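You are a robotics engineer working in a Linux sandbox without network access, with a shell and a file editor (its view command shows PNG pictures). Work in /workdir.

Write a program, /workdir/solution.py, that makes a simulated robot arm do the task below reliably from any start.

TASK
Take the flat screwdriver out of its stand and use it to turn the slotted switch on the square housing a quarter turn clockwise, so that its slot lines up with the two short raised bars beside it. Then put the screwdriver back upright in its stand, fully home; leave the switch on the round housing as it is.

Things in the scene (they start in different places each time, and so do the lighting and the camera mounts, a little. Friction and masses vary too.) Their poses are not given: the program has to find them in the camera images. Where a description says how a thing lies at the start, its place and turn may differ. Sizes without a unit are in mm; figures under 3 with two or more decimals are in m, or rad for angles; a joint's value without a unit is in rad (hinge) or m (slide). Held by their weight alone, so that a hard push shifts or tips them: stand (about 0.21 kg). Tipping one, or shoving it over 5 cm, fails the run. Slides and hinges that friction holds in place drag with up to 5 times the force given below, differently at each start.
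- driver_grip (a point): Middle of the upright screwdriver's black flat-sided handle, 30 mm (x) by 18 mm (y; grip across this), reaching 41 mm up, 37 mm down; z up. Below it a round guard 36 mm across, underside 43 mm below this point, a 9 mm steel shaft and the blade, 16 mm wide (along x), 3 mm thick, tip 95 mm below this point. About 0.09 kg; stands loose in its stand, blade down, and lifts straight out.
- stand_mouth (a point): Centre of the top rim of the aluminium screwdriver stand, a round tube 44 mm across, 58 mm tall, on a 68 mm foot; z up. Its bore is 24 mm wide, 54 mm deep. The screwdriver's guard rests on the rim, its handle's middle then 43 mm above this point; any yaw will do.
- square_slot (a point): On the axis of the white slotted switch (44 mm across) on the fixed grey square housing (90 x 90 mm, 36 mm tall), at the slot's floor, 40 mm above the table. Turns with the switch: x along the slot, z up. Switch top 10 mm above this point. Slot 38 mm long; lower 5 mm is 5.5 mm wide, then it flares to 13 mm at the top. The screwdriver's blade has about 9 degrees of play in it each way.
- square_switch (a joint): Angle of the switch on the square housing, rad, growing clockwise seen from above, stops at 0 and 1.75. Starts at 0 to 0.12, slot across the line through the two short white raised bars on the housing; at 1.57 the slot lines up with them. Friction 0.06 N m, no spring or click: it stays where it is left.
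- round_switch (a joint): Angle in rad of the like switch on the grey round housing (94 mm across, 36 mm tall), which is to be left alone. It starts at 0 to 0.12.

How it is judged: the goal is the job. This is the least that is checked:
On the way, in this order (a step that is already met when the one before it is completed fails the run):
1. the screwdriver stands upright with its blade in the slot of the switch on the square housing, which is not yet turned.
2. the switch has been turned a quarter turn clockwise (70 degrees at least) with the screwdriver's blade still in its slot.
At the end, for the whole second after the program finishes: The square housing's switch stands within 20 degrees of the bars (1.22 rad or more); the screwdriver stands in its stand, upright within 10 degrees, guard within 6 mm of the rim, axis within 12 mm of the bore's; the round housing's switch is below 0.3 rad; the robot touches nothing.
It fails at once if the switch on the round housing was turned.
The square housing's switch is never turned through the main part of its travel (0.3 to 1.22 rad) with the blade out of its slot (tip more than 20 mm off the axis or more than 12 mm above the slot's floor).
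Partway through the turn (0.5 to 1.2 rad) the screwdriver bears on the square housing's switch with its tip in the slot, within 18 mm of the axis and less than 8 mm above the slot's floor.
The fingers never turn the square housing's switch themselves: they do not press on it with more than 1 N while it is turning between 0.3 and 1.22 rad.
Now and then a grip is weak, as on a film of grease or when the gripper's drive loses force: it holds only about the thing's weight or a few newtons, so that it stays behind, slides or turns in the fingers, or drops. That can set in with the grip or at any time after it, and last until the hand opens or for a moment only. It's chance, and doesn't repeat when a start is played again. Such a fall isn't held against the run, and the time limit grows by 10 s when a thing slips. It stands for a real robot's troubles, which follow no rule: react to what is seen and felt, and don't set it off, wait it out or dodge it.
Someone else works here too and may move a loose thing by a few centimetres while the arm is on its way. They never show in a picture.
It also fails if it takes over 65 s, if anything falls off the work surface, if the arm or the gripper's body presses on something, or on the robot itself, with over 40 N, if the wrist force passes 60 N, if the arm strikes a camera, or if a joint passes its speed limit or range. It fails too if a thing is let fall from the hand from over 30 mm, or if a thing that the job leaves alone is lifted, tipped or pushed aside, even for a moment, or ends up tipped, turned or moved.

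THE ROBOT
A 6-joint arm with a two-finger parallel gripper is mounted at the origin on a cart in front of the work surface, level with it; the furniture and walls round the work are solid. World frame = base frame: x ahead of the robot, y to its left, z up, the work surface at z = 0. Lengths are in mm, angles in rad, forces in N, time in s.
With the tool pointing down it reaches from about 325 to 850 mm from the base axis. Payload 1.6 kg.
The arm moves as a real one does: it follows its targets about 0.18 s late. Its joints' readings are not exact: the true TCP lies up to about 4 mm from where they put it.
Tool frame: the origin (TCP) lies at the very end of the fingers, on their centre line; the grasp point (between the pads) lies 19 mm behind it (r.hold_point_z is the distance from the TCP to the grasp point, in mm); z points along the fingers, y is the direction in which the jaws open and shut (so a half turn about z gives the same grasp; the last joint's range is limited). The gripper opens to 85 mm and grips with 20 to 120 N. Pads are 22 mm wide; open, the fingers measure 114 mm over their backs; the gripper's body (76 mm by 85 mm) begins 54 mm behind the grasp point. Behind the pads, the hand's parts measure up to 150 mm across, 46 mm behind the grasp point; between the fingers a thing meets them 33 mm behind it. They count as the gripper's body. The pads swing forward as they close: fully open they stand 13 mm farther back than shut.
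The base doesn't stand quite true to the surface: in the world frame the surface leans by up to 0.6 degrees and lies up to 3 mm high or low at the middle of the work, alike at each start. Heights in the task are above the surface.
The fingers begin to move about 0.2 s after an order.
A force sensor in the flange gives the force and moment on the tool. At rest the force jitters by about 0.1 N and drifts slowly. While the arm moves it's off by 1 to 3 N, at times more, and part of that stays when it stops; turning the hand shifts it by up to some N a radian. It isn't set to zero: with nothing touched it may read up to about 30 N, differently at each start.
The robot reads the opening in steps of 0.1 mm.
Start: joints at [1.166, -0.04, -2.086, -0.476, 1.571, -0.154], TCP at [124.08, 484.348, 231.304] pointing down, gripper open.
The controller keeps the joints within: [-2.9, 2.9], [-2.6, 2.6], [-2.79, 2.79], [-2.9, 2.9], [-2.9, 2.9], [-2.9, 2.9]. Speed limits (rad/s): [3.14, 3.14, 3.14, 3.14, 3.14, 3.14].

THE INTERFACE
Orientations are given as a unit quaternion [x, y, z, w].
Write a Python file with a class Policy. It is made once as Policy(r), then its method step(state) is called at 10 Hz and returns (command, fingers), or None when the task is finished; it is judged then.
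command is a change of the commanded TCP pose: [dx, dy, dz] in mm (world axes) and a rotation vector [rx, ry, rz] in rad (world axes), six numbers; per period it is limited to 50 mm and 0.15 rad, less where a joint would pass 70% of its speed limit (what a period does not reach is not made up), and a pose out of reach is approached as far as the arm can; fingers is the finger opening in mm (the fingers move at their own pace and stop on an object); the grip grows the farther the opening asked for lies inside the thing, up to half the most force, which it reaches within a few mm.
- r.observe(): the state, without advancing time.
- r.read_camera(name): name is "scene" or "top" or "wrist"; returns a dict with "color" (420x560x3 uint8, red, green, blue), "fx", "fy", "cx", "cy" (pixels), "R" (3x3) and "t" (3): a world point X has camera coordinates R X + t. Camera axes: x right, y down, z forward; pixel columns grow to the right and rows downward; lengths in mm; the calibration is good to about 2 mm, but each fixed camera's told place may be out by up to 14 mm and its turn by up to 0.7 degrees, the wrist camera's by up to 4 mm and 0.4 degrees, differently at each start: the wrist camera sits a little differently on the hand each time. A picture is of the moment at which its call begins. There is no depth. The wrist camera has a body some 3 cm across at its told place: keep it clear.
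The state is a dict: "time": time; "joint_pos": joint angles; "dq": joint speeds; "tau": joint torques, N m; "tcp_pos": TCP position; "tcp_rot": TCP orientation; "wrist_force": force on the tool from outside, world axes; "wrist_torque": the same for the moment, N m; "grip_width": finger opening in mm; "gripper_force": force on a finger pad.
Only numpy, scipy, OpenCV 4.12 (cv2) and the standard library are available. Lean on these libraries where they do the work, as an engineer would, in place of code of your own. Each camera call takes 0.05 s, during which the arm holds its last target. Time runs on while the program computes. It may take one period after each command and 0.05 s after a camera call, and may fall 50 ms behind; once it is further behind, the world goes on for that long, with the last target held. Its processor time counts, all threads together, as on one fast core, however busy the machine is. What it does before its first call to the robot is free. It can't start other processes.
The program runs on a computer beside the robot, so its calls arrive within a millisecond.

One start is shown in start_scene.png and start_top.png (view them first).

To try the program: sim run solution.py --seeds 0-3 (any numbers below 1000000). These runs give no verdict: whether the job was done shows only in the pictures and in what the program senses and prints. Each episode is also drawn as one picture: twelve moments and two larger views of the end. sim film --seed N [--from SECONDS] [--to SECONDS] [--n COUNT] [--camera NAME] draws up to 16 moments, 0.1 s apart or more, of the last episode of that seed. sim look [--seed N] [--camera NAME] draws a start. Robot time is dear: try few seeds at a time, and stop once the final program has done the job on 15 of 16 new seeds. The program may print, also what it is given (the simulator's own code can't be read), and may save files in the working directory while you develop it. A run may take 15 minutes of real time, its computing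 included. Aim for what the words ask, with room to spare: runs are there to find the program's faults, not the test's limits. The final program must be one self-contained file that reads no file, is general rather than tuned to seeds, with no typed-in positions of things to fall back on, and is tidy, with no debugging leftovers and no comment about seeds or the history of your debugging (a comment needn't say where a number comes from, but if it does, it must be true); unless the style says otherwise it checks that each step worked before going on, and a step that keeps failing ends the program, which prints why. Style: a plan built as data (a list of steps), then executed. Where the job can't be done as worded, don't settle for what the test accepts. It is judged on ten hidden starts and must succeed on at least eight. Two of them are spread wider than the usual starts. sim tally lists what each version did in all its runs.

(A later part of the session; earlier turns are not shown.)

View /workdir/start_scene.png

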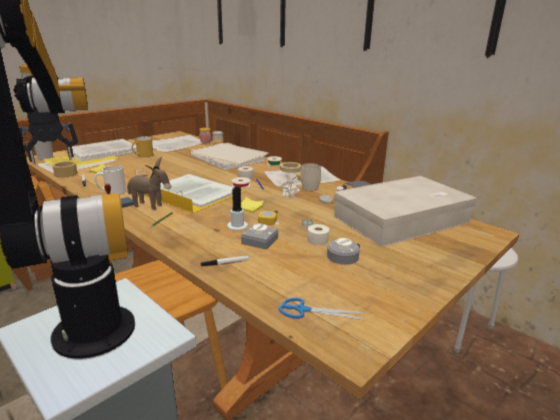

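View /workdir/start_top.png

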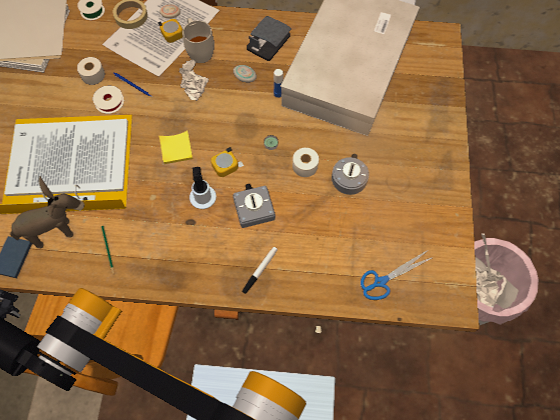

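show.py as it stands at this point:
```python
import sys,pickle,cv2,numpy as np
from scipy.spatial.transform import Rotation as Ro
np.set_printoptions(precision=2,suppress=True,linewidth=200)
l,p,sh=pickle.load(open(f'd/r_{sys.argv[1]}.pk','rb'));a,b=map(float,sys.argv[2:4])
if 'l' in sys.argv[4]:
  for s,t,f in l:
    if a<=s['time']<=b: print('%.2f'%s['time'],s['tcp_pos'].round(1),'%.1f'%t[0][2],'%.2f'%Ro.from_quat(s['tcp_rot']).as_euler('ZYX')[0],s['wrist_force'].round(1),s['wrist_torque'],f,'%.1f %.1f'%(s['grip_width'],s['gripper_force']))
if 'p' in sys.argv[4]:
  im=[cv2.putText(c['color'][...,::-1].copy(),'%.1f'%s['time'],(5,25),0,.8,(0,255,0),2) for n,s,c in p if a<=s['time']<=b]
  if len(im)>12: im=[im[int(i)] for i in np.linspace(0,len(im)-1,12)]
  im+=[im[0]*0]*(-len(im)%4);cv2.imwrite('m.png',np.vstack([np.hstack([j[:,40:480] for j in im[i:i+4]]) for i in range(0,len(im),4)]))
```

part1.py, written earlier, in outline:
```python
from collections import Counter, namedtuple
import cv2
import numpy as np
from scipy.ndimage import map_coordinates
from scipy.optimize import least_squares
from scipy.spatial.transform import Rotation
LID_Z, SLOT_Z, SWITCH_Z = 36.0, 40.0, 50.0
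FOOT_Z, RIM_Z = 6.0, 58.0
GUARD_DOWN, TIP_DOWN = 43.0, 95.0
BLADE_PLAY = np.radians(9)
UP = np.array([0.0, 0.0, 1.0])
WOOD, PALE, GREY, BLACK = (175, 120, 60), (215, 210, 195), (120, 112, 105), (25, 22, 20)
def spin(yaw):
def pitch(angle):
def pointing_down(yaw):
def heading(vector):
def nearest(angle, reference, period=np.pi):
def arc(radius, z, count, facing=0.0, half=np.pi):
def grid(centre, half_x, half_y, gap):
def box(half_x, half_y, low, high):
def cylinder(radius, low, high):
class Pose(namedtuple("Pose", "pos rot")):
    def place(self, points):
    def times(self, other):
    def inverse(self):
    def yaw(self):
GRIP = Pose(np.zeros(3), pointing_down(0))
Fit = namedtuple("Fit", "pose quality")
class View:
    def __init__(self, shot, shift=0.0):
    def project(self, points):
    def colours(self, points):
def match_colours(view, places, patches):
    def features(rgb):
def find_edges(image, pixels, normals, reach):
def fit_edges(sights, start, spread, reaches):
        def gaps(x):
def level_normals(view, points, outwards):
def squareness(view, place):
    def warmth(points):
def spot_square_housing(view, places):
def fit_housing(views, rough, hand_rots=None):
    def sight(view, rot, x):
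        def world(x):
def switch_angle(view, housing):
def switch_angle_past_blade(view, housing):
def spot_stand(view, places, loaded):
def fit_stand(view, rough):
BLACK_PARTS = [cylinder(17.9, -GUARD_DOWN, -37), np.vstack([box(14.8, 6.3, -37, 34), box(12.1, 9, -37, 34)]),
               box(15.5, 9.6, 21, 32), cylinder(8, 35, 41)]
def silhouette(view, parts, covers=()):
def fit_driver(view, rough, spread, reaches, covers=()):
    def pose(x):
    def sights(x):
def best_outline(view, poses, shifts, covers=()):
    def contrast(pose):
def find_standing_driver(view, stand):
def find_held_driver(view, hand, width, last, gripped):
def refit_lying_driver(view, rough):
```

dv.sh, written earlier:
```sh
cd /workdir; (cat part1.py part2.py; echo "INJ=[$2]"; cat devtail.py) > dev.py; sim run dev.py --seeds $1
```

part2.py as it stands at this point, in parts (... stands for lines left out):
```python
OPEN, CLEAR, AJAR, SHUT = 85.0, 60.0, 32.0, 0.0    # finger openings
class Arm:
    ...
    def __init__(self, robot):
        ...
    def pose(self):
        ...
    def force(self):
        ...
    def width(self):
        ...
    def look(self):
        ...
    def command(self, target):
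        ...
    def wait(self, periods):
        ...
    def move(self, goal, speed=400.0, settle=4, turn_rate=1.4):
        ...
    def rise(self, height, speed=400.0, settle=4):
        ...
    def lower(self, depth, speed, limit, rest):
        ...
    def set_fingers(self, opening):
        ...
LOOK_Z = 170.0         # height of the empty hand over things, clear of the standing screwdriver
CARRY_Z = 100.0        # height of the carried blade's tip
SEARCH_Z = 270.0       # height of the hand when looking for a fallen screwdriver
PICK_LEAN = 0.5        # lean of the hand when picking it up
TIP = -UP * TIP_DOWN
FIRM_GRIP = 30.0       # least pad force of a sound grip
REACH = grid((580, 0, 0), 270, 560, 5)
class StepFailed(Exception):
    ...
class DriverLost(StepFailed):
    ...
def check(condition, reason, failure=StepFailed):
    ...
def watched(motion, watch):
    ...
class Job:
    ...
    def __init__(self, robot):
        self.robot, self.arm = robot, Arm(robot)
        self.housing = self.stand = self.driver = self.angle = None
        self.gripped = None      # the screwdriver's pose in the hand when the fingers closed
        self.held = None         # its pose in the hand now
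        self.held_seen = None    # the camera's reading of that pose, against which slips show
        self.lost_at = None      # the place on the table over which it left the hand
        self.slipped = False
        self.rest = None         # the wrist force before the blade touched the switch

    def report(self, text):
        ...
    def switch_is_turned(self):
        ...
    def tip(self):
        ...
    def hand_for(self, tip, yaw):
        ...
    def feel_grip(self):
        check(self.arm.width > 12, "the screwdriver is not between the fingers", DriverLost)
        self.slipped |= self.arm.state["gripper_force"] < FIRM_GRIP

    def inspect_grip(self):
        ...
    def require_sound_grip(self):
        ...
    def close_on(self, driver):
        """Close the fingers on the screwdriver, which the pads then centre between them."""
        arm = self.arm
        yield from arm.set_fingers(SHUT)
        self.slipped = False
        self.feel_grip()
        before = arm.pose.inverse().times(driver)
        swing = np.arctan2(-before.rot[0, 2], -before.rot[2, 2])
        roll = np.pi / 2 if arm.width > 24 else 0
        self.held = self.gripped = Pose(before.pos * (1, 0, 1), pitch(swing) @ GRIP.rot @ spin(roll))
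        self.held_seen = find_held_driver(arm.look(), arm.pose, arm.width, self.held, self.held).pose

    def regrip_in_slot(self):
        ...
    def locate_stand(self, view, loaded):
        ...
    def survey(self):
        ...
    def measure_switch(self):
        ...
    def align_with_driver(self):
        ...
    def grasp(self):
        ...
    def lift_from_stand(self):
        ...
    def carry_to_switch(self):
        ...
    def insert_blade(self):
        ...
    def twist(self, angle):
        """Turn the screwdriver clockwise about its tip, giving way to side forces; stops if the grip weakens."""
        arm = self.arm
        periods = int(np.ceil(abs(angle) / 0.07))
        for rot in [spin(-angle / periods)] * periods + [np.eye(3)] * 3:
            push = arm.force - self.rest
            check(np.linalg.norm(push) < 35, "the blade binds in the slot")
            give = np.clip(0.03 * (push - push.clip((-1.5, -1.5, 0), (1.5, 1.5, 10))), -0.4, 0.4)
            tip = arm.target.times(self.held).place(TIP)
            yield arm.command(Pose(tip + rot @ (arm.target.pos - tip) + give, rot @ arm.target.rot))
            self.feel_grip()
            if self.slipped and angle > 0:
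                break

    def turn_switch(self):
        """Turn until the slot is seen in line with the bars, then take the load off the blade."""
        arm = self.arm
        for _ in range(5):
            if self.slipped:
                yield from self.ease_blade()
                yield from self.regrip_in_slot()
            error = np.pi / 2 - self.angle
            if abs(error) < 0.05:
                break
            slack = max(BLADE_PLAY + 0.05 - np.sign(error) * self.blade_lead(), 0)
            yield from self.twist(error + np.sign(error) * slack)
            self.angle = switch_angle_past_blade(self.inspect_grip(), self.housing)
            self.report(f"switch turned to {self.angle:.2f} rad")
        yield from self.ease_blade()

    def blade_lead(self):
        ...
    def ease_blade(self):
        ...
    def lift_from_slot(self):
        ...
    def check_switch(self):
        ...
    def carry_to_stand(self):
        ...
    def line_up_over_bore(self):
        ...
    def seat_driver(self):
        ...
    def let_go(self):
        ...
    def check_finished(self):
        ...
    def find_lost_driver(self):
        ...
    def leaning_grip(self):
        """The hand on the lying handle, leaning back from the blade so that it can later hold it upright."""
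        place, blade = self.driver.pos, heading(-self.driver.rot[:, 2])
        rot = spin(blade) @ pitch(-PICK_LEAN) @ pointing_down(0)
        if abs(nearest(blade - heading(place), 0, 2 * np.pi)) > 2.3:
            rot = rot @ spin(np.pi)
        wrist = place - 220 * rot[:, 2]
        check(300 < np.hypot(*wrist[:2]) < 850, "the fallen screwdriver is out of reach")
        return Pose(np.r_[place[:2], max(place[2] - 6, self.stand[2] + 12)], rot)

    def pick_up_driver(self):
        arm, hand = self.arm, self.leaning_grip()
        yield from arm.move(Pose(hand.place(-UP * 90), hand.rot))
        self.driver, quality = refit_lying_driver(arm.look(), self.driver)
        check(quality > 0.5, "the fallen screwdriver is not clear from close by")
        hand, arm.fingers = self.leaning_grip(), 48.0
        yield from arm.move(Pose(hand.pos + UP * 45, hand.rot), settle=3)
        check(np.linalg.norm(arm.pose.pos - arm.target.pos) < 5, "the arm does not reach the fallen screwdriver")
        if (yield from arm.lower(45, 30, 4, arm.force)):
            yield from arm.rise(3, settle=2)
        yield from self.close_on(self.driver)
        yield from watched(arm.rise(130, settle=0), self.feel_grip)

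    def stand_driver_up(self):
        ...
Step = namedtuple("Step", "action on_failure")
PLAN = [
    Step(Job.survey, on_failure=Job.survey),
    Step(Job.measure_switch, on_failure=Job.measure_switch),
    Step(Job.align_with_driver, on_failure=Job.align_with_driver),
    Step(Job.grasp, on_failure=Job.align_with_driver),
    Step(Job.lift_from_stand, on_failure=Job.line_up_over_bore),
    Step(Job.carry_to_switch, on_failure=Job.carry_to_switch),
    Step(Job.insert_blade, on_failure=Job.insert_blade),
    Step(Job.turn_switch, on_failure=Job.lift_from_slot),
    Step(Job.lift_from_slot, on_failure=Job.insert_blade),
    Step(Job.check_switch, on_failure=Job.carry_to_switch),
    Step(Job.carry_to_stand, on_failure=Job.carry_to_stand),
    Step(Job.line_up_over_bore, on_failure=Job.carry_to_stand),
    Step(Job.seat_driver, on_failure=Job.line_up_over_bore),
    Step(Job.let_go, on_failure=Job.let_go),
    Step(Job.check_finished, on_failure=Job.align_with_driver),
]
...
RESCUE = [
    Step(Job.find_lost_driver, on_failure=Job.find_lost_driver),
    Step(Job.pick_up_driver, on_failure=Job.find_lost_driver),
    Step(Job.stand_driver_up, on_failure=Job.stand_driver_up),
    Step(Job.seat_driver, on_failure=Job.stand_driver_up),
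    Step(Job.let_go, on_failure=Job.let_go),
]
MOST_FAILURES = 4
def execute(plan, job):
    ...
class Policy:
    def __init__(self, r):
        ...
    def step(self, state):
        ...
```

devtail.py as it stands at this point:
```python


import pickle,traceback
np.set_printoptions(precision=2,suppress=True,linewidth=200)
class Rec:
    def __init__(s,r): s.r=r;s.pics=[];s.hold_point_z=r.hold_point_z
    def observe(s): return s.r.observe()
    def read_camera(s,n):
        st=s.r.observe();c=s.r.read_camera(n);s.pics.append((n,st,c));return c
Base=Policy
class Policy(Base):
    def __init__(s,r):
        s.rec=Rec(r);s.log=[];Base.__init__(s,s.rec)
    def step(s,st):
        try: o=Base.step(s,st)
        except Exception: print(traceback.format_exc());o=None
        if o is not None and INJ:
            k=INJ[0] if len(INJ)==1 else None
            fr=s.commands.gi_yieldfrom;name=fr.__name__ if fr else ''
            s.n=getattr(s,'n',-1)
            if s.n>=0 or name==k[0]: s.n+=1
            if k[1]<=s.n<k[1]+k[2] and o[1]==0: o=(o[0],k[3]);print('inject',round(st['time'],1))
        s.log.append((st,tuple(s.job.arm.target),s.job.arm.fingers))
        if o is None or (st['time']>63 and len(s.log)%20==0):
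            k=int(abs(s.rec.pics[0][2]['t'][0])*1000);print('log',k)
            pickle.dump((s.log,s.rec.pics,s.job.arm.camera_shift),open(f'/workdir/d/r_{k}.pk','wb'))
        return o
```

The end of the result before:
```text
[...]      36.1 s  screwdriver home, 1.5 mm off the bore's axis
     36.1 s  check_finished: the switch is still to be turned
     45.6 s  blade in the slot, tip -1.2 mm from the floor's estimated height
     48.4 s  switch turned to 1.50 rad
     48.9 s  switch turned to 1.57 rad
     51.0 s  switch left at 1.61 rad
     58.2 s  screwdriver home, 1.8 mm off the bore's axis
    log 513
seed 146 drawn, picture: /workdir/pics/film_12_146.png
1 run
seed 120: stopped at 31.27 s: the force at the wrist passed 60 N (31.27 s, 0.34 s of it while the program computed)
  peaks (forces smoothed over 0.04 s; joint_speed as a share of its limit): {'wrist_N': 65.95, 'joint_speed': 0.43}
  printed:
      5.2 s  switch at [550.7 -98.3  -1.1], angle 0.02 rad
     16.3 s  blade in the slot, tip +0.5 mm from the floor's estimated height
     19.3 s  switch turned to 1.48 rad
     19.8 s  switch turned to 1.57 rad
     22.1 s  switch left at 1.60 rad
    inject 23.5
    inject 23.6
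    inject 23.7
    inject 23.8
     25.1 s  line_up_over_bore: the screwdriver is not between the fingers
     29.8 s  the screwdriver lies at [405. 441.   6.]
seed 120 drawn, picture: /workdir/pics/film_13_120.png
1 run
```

```bash
cd /workdir; sim film --seed 120 --from 23.4 --to 31.3 --n 16; python3 show.py 513 12 37 p; python3 show.py 513 11.6 13.6 l
```

View /workdir/pics/film_13_120.png

View /workdir/m.png

View /workdir/pics/film_12_146.png

```text
picture: /workdir/pics/part_0_120.png
11.62 [436.9 205.8 195.2] 194.5 -0.19 [ 3.8  0.1 10.3] [ 0.44 -0.34 -0.17] 0.0 17.4 59.6
11.72 [450.2 194.  194.9] 194.4 -0.18 [ 4.5 -0.6 10.5] [ 0.44 -0.33 -0.2 ] 0.0 17.4 59.6
11.82 [465.7 179.2 194.8] 194.2 -0.16 [ 4.5 -1.3  9.8] [ 0.43 -0.33 -0.19] 0.0 17.4 59.6
11.92 [482.3 162.  194.8] 194.1 -0.13 [ 3.8 -1.6 10.2] [ 0.45 -0.35 -0.18] 0.0 17.4 59.6
12.02 [498.7 143.3 195. ] 194.0 -0.11 [ 4.1 -0.6  9.3] [ 0.43 -0.34 -0.19] 0.0 17.4 59.6
12.12 [513.9 123.3 195.3] 193.9 -0.09 [ 4.1 -0.8 11. ] [ 0.43 -0.35 -0.16] 0.0 26.0 0.0
12.22 [525.9 105.8 195.1] 193.9 -0.07 [ 3.6 -1.6 10.6] [ 0.42 -0.33 -0.18] 0.0 26.0 0.0
12.32 [534.7  92.3 195. ] 193.9 -0.05 [ 4.4 -1.6 11.1] [ 0.4  -0.33 -0.2 ] 0.0 26.0 0.0
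12.42 [539.8  84.  194.8] 190.6 -0.04 [ 4.8 -2.2 11.1] [ 0.41 -0.3  -0.21] 0.0 26.0 0.0
12.57 [542.2  79.8 194. ] 182.2 -0.04 [ 4.5 -0.7 11.8] [ 0.45 -0.3  -0.19] 0.0 5.3 0.0
12.67 [543.2  79.3 192.5] 171.4 -0.04 [ 4.3 -1.  11.7] [ 0.46 -0.31 -0.19] 0.0 0.0 0.0
12.77 [543.9  79.2 187.5] 160.6 -0.03 [ 4.6 -1.3 12.4] [ 0.49 -0.3  -0.21] 0.0 0.0 0.0
12.87 [543.5  79.2 178.3] 152.2 -0.03 [ 4.9 -1.8 11.7] [ 0.48 -0.31 -0.23] 0.0 0.0 0.0
12.97 [543.2  79.2 168.1] 148.9 -0.03 [ 4.2 -1.5 11. ] [ 0.47 -0.3  -0.22] 0.0 0.0 0.0
13.07 [543.1  79.2 158.9] 148.9 -0.03 [ 4.5 -1.8 11. ] [ 0.47 -0.3  -0.22] 0.0 0.0 0.0
13.17 [542.9  79.2 152.9] 148.9 -0.03 [ 3.8 -1.1 11.2] [ 0.47 -0.31 -0.19] 0.0 0.0 0.0
13.27 [542.9  79.2 150.3] 148.9 -0.03 [ 4.1 -1.5 11.3] [ 0.47 -0.31 -0.22] 0.0 0.0 0.0
13.37 [543.   79.2 149.5] 148.9 -0.03 [ 4.2 -1.5 11.1] [ 0.47 -0.3  -0.21] 0.0 0.0 0.0
13.47 [543.   79.2 149.2] 148.9 -0.03 [ 4.1 -1.1 11.2] [ 0.45 -0.28 -0.21] 85.0 0.0 0.0
```

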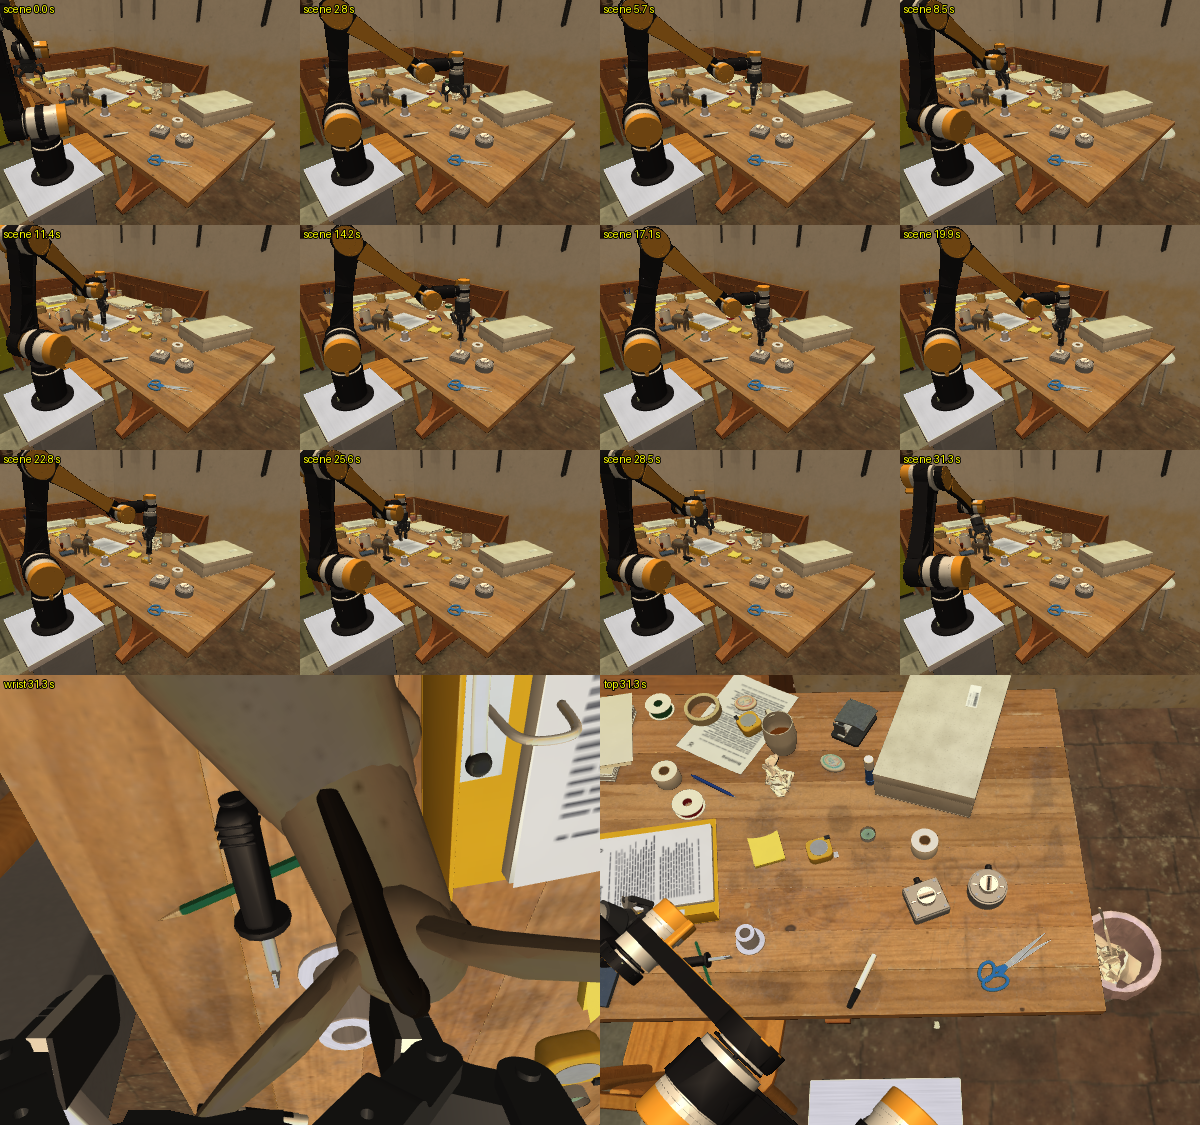

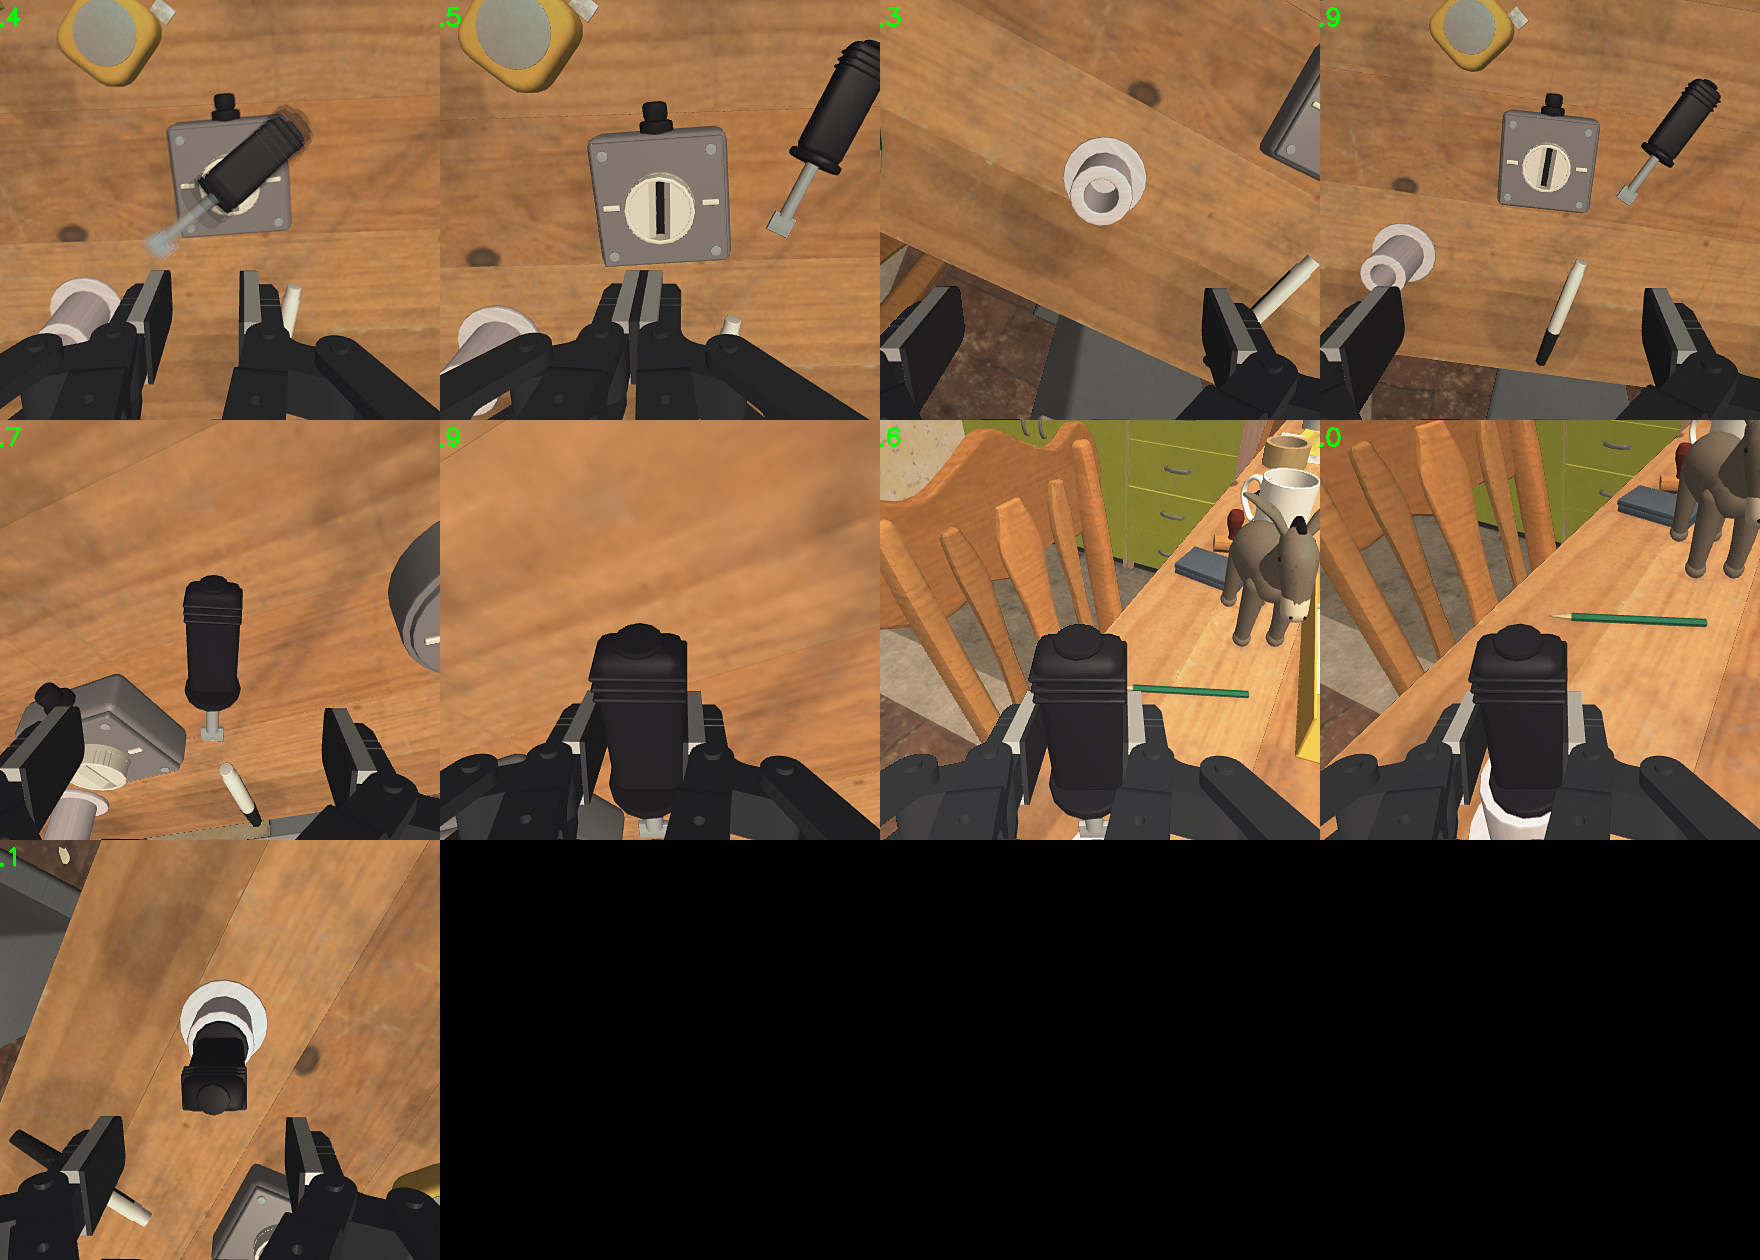

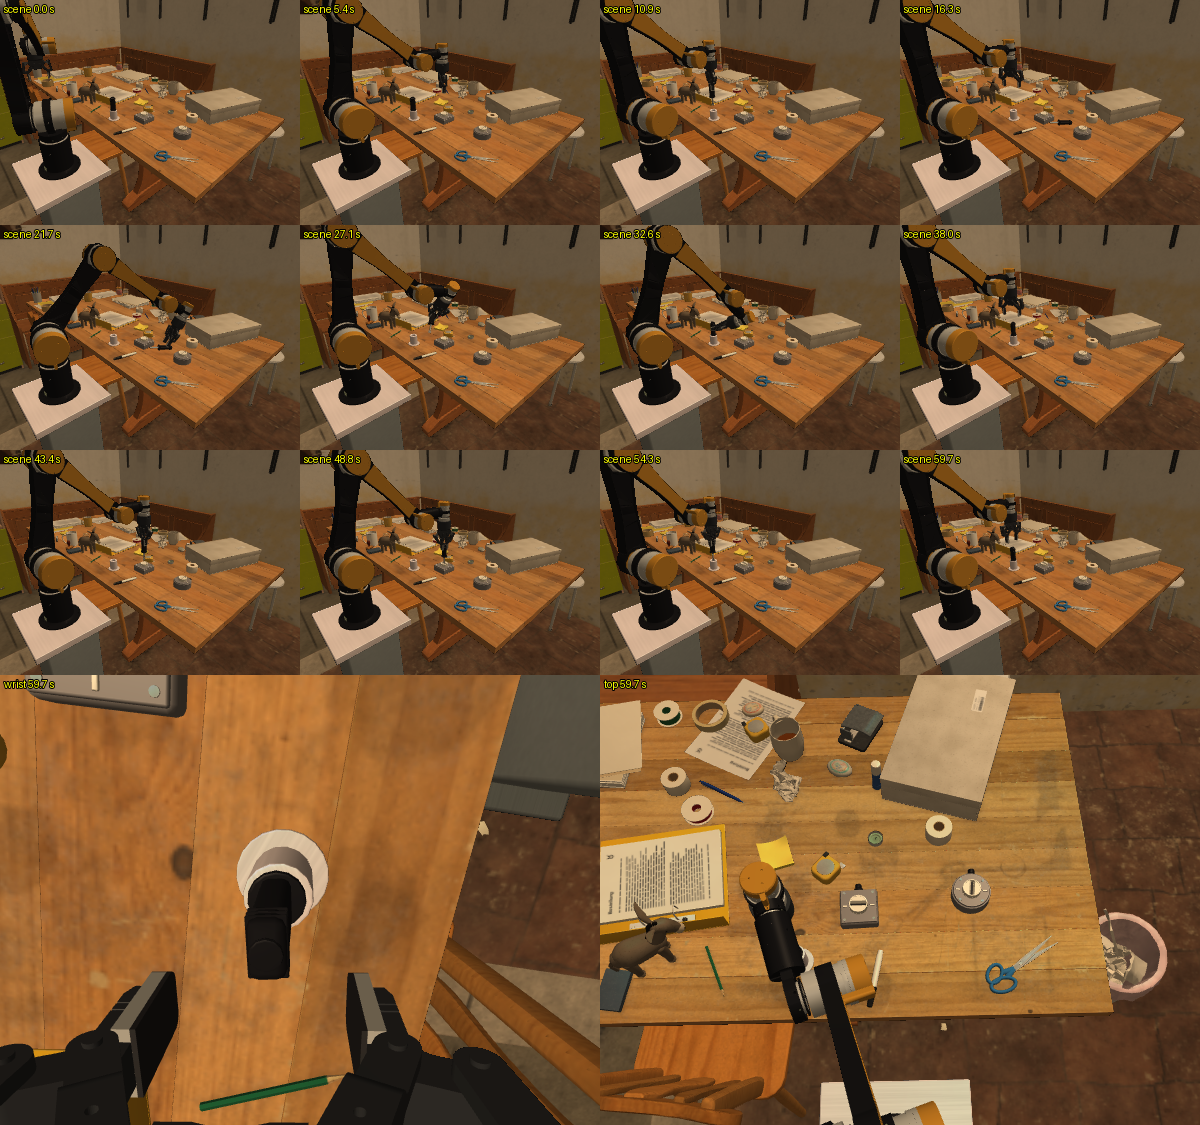

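```bash
cd /workdir; python3 - <<'E'
s=open('part2.py').read()
def rep(a,b):
    global s
    assert s.count(a)==1,a
    s=s.replace(a,b)
rep("if abs(nearest(blade - heading(place), 0, 2 * np.pi)) > 2.3:","if not -2.6 < nearest(blade - heading(place), 0, 2 * np.pi) < 2.35:    # the last joint's range")
rep('''        yield from arm.move(Pose(hand.place(-UP * 90), hand.rot))
''','''        yield from arm.move(Pose(hand.pos + UP * 190, hand.rot), settle=3)
        check(not (yield from arm.lower(100, 45, 4, arm.force)), "something is in the hand's way")
        yield from arm.wait(2)
''')
rep('''            yield from arm.rise(3, settle=2)
''','''            check(arm.pose.pos[2] < hand.pos[2] + 8, "something is in the fingers' way")
            yield from arm.rise(3, settle=2)
''')
rep("if self.slipped and angle > 0:","if self.slipped:")
rep('''self.arm.state["gripper_force"] < FIRM_GRIP''','''self.arm.state["gripper_force"] < FIRM_GRIP or self.arm.width > self.grip_width + 1.5''')
rep('''        self.slipped = False
        self.feel_grip()''','''        self.slipped, self.grip_width = False, arm.width
        self.feel_grip()''')
rep('''        self.held = None  ''','''        self.grip_width = None   # the fingers' opening then
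        self.held = None  ''')
rep("# its pose in the hand now","# the screwdriver's pose in the hand now")
open('part2.py','w').write(s)
E
sed -i "s/;print('inject',round(st\['time'\],1))/;s.n==k[1] and print('inject',round(st['time'],1))/" devtail.py
sh dv.sh 111 "('lift_from_stand',0,9,18.0)"; sh dv.sh 131 "('turn_switch',10,12,17.8)";  sh dv.sh 20 "('lift_from_slot',0,6,18.05)"
```

```text
seed 111: ran (44.08 s, 0.12 s of it while the program computed)
  peaks (forces smoothed over 0.04 s; joint_speed as a share of its limit): {'wrist_N': 33.3, 'joint_speed': 0.43}
  printed:
      4.9 s  switch at [485.9  93.2  -0.5], angle 0.08 rad
    inject 10.7
     11.9 s  lift_from_stand: the grip is slipping
     14.3 s  seat_driver: the screwdriver is not between the fingers
     18.5 s  screwdriver home, 1.3 mm off the bore's axis
     18.5 s  check_finished: the switch is still to be turned
     28.0 s  blade in the slot, tip +1.1 mm from the floor's estimated height
     30.9 s  switch turned to 1.51 rad
     31.3 s  the screwdriver moved 3 mm in the fingers
     31.3 s  switch turned to 1.57 rad
     31.9 s  gripping afresh in the slot
     35.1 s  switch left at 1.58 rad
     36.8 s  the screwdriver moved 4 mm in the fingers
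     42.7 s  screwdriver home, 0.6 mm off the bore's axis
    log 45696
seed 111 drawn, picture: /workdir/pics/film_14_111.png
1 run
seed 131: ran (32.03 s, 0.13 s of it while the program computed)
  peaks (forces smoothed over 0.04 s; joint_speed as a share of its limit): {'wrist_N': 10.22, 'joint_speed': 0.41}
  printed:
      5.2 s  switch at [649.7 -61.2  -1.8], angle 0.00 rad
     15.4 s  blade in the slot, tip -0.8 mm from the floor's estimated height
    inject 16.5
     16.9 s  switch turned to 0.59 rad
     17.4 s  gripping afresh in the slot
     20.7 s  switch turned to 1.51 rad
     21.1 s  switch turned to 1.56 rad
     23.4 s  switch left at 1.57 rad
     30.7 s  screwdriver home, 1.5 mm off the bore's axis
    log 41066
seed 131 drawn, picture: /workdir/pics/film_15_131.png
1 run
seed 20: ran (35.24 s, 0.14 s of it while the program computed)
  peaks (forces smoothed over 0.04 s; joint_speed as a share of its limit): {'wrist_N': 16.89, 'joint_speed': 0.41}
  printed:
      5.4 s  switch at [ 556.4 -207.7    2.6], angle 0.01 rad
     16.6 s  blade in the slot, tip -0.9 mm from the floor's estimated height
     19.6 s  switch turned to 1.54 rad
    inject 20.0
     20.3 s  lift_from_slot: the grip is slipping
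     21.0 s  the screwdriver moved 7 mm in the fingers
     22.4 s  blade in the slot, tip -3.1 mm from the floor's estimated height
     22.6 s  gripping afresh in the slot
     25.9 s  switch left at 1.53 rad
     33.9 s  screwdriver home, 1.1 mm off the bore's axis
    log 28129
seed 20 drawn, picture: /workdir/pics/film_16_20.png
1 run
```

```bash
cd /workdir; python3 show.py 45696 10.6 14.8 l; python3 show.py 45696 10 37 p; cat > t5.py <<'E'
from part1 import *;import pickle,sys
np.set_printoptions(precision=1,suppress=True,linewidth=200)
for k in sys.argv[1:]:
  l,p,sh=pickle.load(open(f'd/r_{k}.pk','rb'));print(k)
  for n,s,c in p:
    if 10<s['grip_width']<20:
        h=Pose(s['tcp_pos'],Rotation.from_quat(s['tcp_rot']).as_matrix());v=View(c,h.rot@sh)
        d,q=find_held_driver(v,h,s['grip_width'],GRIP,GRIP);print('%.1f'%s['time'],d.pos,d.place(-UP*95),'%.2f %.0f'%(q,s['gripper_force']))
E
python3 t5.py 45696 28129
```

View /workdir/m.png

```text
10.62 [471.7 344.5  99.2] 98.6 -0.69 [  5.6 -12.3   8.2] [-0.1   0.53  0.06] 0.0 17.3 60.0
10.72 [471.8 344.5  99.2] 102.7 -0.69 [  7.4 -11.1   2.8] [0.17 0.15 0.07] 0.0 17.3 60.1
10.88 [471.7 344.5  99.2] 113.7 -0.69 [  7.8 -10.9   3.8] [0.24 0.04 0.07] 0.0 17.3 60.1
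10.97 [470.3 343.7  99.4] 129.1 -0.69 [  7.6 -11.7  -0.5] [0.2  0.14 0.06] 0.0 17.3 60.0
11.07 [470.  343.5 106. ] 146.8 -0.69 [  7.7 -11.7   0.4] [0.19 0.14 0.07] 0.0 18.0 0.0
11.18 [470.7 343.9 118.7] 164.5 -0.69 [  7.3 -11.4   0.3] [0.18 0.14 0.09] 0.0 18.0 0.3
11.28 [471. 344. 134.] 179.9 -0.69 [  6.9 -12.1   0.7] [0.19 0.14 0.08] 0.0 18.0 0.1
11.38 [471.3 344.2 151. ] 190.9 -0.69 [  7.2 -11.6   1.1] [0.2  0.12 0.07] 0.0 18.0 0.0
11.47 [471.5 344.3 167.2] 195.0 -0.69 [  7.9 -11.8   1.7] [0.2  0.13 0.07] 0.0 18.0 0.0
11.57 [471.6 344.3 180.4] 195.0 -0.69 [  7.9 -11.8   1.2] [0.19 0.13 0.06] 0.0 18.0 0.0
11.68 [471.5 344.3 188.8] 195.0 -0.69 [  7.6 -11.5   1.7] [0.2  0.13 0.07] 0.0 18.0 0.0
11.78 [471.4 344.2 192.6] 195.0 -0.69 [  7.4 -11.1   1. ] [0.18 0.13 0.07] 0.0 18.0 0.0
11.88 [471.4 344.2 194. ] 192.0 -0.69 [  7.6 -11.5   1.1] [0.19 0.13 0.07] 0.0 18.0 0.0
12.07 [471.4 344.2 194.8] 189.0 -0.69 [  7.  -11.9   0.8] [0.2  0.13 0.07] 0.0 0.0 0.0
12.18 [472.  344.6 195.3] 186.0 -0.69 [  6.9 -11.4   1.6] [0.2  0.13 0.07] 0.0 0.0 0.0
12.28 [472.4 344.7 193.6] 183.0 -0.69 [  7.3 -11.4   1.5] [0.19 0.15 0.06] 0.0 0.0 0.0
12.38 [472.1 344.5 189.8] 180.0 -0.69 [  7.7 -11.    1.4] [0.19 0.13 0.07] 0.0 0.0 0.0
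12.47 [471.9 344.4 186.3] 177.0 -0.69 [  7.5 -11.3   1.6] [0.19 0.14 0.07] 0.0 0.0 0.0
12.57 [471.8 344.4 182.9] 174.0 -0.69 [  7.6 -12.    1.3] [0.19 0.13 0.07] 0.0 0.0 0.0
12.68 [471.7 344.3 179.7] 171.0 -0.69 [  7.  -11.    2.1] [0.19 0.13 0.07] 0.0 0.0 0.0
12.78 [471.7 344.3 176.6] 168.0 -0.69 [  7.4 -11.9   1.7] [0.19 0.13 0.07] 0.0 0.0 0.0
12.88 [471.7 344.3 173.5] 165.0 -0.69 [  7.1 -11.5   2. ] [0.18 0.12 0.07] 0.0 0.0 0.0
12.97 [471.7 344.3 170.5] 162.0 -0.69 [  7.4 -11.7   2.2] [0.19 0.15 0.06] 0.0 0.0 0.0
13.07 [471.7 344.3 167.5] 159.0 -0.69 [  7.4 -11.2   1.6] [0.2  0.14 0.06] 0.0 0.0 0.0
13.18 [471.7 344.3 164.5] 156.0 -0.69 [  7.6 -11.4   2. ] [0.19 0.13 0.06] 0.0 0.0 0.0
13.28 [471.7 344.3 161.5] 153.0 -0.69 [  7.9 -11.3   2. ] [0.18 0.14 0.07] 0.0 0.0 0.0
13.38 [471.7 344.3 158.5] 150.0 -0.69 [  6.7 -11.3   1.8] [0.2  0.13 0.07] 0.0 0.0 0.0
13.47 [471.7 344.3 155.5] 147.0 -0.69 [  7.4 -11.6   1.9] [0.2  0.14 0.06] 0.0 0.0 0.0
13.57 [471.7 344.3 152.5] 145.4 -0.69 [  8.1 -11.4   2.3] [0.19 0.14 0.06] 0.0 0.0 0.0
13.68 [471.6 344.3 149.5] 145.4 -0.69 [  7.6 -11.4   1.8] [0.2  0.14 0.07] 0.0 0.0 0.0
13.78 [471.6 344.2 147.3] 145.4 -0.69 [  7.6 -11.4   1.2] [0.19 0.14 0.08] 0.0 0.0 0.0
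13.88 [471.6 344.3 146.3] 137.4 -0.69 [  7.4 -11.3   1.6] [0.18 0.15 0.07] 0.0 0.0 0.0
13.97 [471.8 344.4 145.6] 129.4 -0.69 [  7.5 -11.4   2.3] [0.19 0.13 0.07] 0.0 0.0 0.0
14.07 [471.9 344.4 141.4] 121.4 -0.69 [  6.9 -11.2   2. ] [0.19 0.12 0.07] 0.0 0.0 0.0
14.18 [474.  345.6 138. ] 138.0 -0.69 [  2.6 -13.9  27.3] [-0.33  1.07  0.08] 0.0 0.0 13.5
14.28 [477.6 348.4 138.6] 138.0 -0.69 [  3.4 -14.   34. ] [-0.25  0.86  0.07] 85.0 0.0 16.1
14.43 [473.9 346.3 138.2] 138.0 -0.69 [  4.7 -13.5  18.7] [-0.25  0.67  0.07] 85.0 0.0 8.5
14.53 [472.9 344.9 138. ] 138.0 -0.69 [  5.9 -13.3  13.5] [-0.1   0.57  0.06] 85.0 0.0 6.1
14.62 [472.5 345.8 138.7] 138.0 -0.69 [  8.7 -10.3  12.6] [ 0.31 -0.    0.08] 85.0 13.3 5.6
14.72 [472.3 345.6 138.7] 138.0 -0.69 [  8.2 -10.3  10.1] [0.23 0.06 0.06] 85.0 28.3 4.4
45696
10.7 [-2.   0.3  2.7] [-0.2  0.3 97.6] 0.97 60
11.9 [-7.3 -0.2 73.3] [ 25.3  -0.2 162.5] 0.38 0
11.9 [-9.  -0.2 74.5] [ 27.8  -0.2 162.1] 0.51 0
22.5 [-2.1  0.3  2.7] [-0.8  0.3 97.6] 0.97 60
23.7 [-2.2  0.3  2.8] [-0.6  0.3 97.7] 0.97 60
25.4 [-2.5  0.3  3.1] [-0.4  0.3 98.1] 0.97 60
26.5 [-2.2  0.3  2.8] [-0.7  0.3 97.8] 0.96 60
28.0 [-2.4  0.3  2.8] [-1.   0.3 97.7] 0.97 61
30.9 [-2.1  0.3  2.7] [-0.3  0.3 97.7] 0.96 61
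31.3 [-2.7  0.2  3.6] [-0.1  0.2 98.6] 0.97 61
33.2 [-1.  0.  2.] [ 0.8  0.  97. ] 0.93 61
33.5 [-1.2  0.   2.2] [ 0.9  0.  97.2] 0.95 61
33.7 [-1.3 -0.1  2.4] [ 1.1 -0.1 97.4] 0.96 62
33.8 [-1.4 -0.2  2.5] [ 1.1 -0.2 97.5] 0.93 61
34.0 [-1.1  0.   2.2] [ 1.   0.  97.2] 0.92 61
34.1 [-1.1 -0.   2.1] [ 0.9 -0.  97.1] 0.92 61
34.3 [-1.3 -0.   2.4] [ 1.  -0.  97.4] 0.92 61
35.1 [-1.3 -0.   2.5] [ 1.1 -0.  97.4] 0.93 61
36.8 [-3.7 -0.4  6. ] [  2.3  -0.4 100.8] 0.91 61
37.7 [-1.4 -0.   2.6] [ 1.2 -0.  97.6] 0.95 61
40.8 [-1.3 -0.   2.5] [ 1.2 -0.  97.4] 0.95 61
28129
10.6 [-1.3  0.2  1. ] [-0.7  0.2 96. ] 0.96 60
11.8 [-1.2  0.2  0.9] [-0.7  0.2 95.9] 0.96 59
13.8 [-1.2  0.2  0.8] [-0.7  0.2 95.8] 0.95 59
14.9 [-1.   0.2  0.5] [-0.7  0.2 95.5] 0.92 59
16.6 [-1.2  0.1  0.6] [-1.3  0.1 95.6] 0.97 61
19.6 [-1.   0.3  0.5] [-0.4  0.3 95.5] 0.95 61
20.1 [-1.1  0.2  0.6] [-0.6  0.2 95.6] 0.96 61
20.3 [-1.4 -0.2  0.9] [-0.2 -0.2 95.9] 0.95 0
20.3 [-1.2 -0.1  1.1] [ 0.4 -0.1 96.1] 0.97 0
21.0 [-1.9  0.7  5.3] [ -2.1   0.7 100.3] 0.93 8
21.7 [-2.5  0.2  6.8] [ -1.4   0.2 101.8] 0.95 58
22.4 [-2.   0.3  6. ] [ -1.5   0.3 101. ] 0.96 59
23.9 [-1.  -0.2  1.6] [ 0.8 -0.2 96.6] 0.93 61
24.3 [-0.9 -0.2  1.6] [ 0.8 -0.2 96.6] 0.93 61
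24.4 [-1.2 -0.3  1.9] [ 0.8 -0.3 96.9] 0.95 61
24.6 [-1.1 -0.2  1.7] [ 0.8 -0.2 96.7] 0.95 61
24.7 [-1.1 -0.3  1.9] [ 0.8 -0.3 96.8] 0.95 61
24.9 [-1.2 -0.3  2. ] [ 0.9 -0.3 97. ] 0.93 61
25.0 [-1.1 -0.2  1.9] [ 0.8 -0.2 96.8] 0.95 61
25.9 [-1.  -0.2  1.7] [ 0.8 -0.2 96.7] 0.95 61
28.2 [-1.2 -0.3  2. ] [ 0.8 -0.3 97. ] 0.96 61
29.2 [-1.2 -0.2  2. ] [ 0.9 -0.2 97. ] 0.95 61
32.0 [-0.9 -0.1  1.6] [ 0.7 -0.1 96.6] 0.96 62
```

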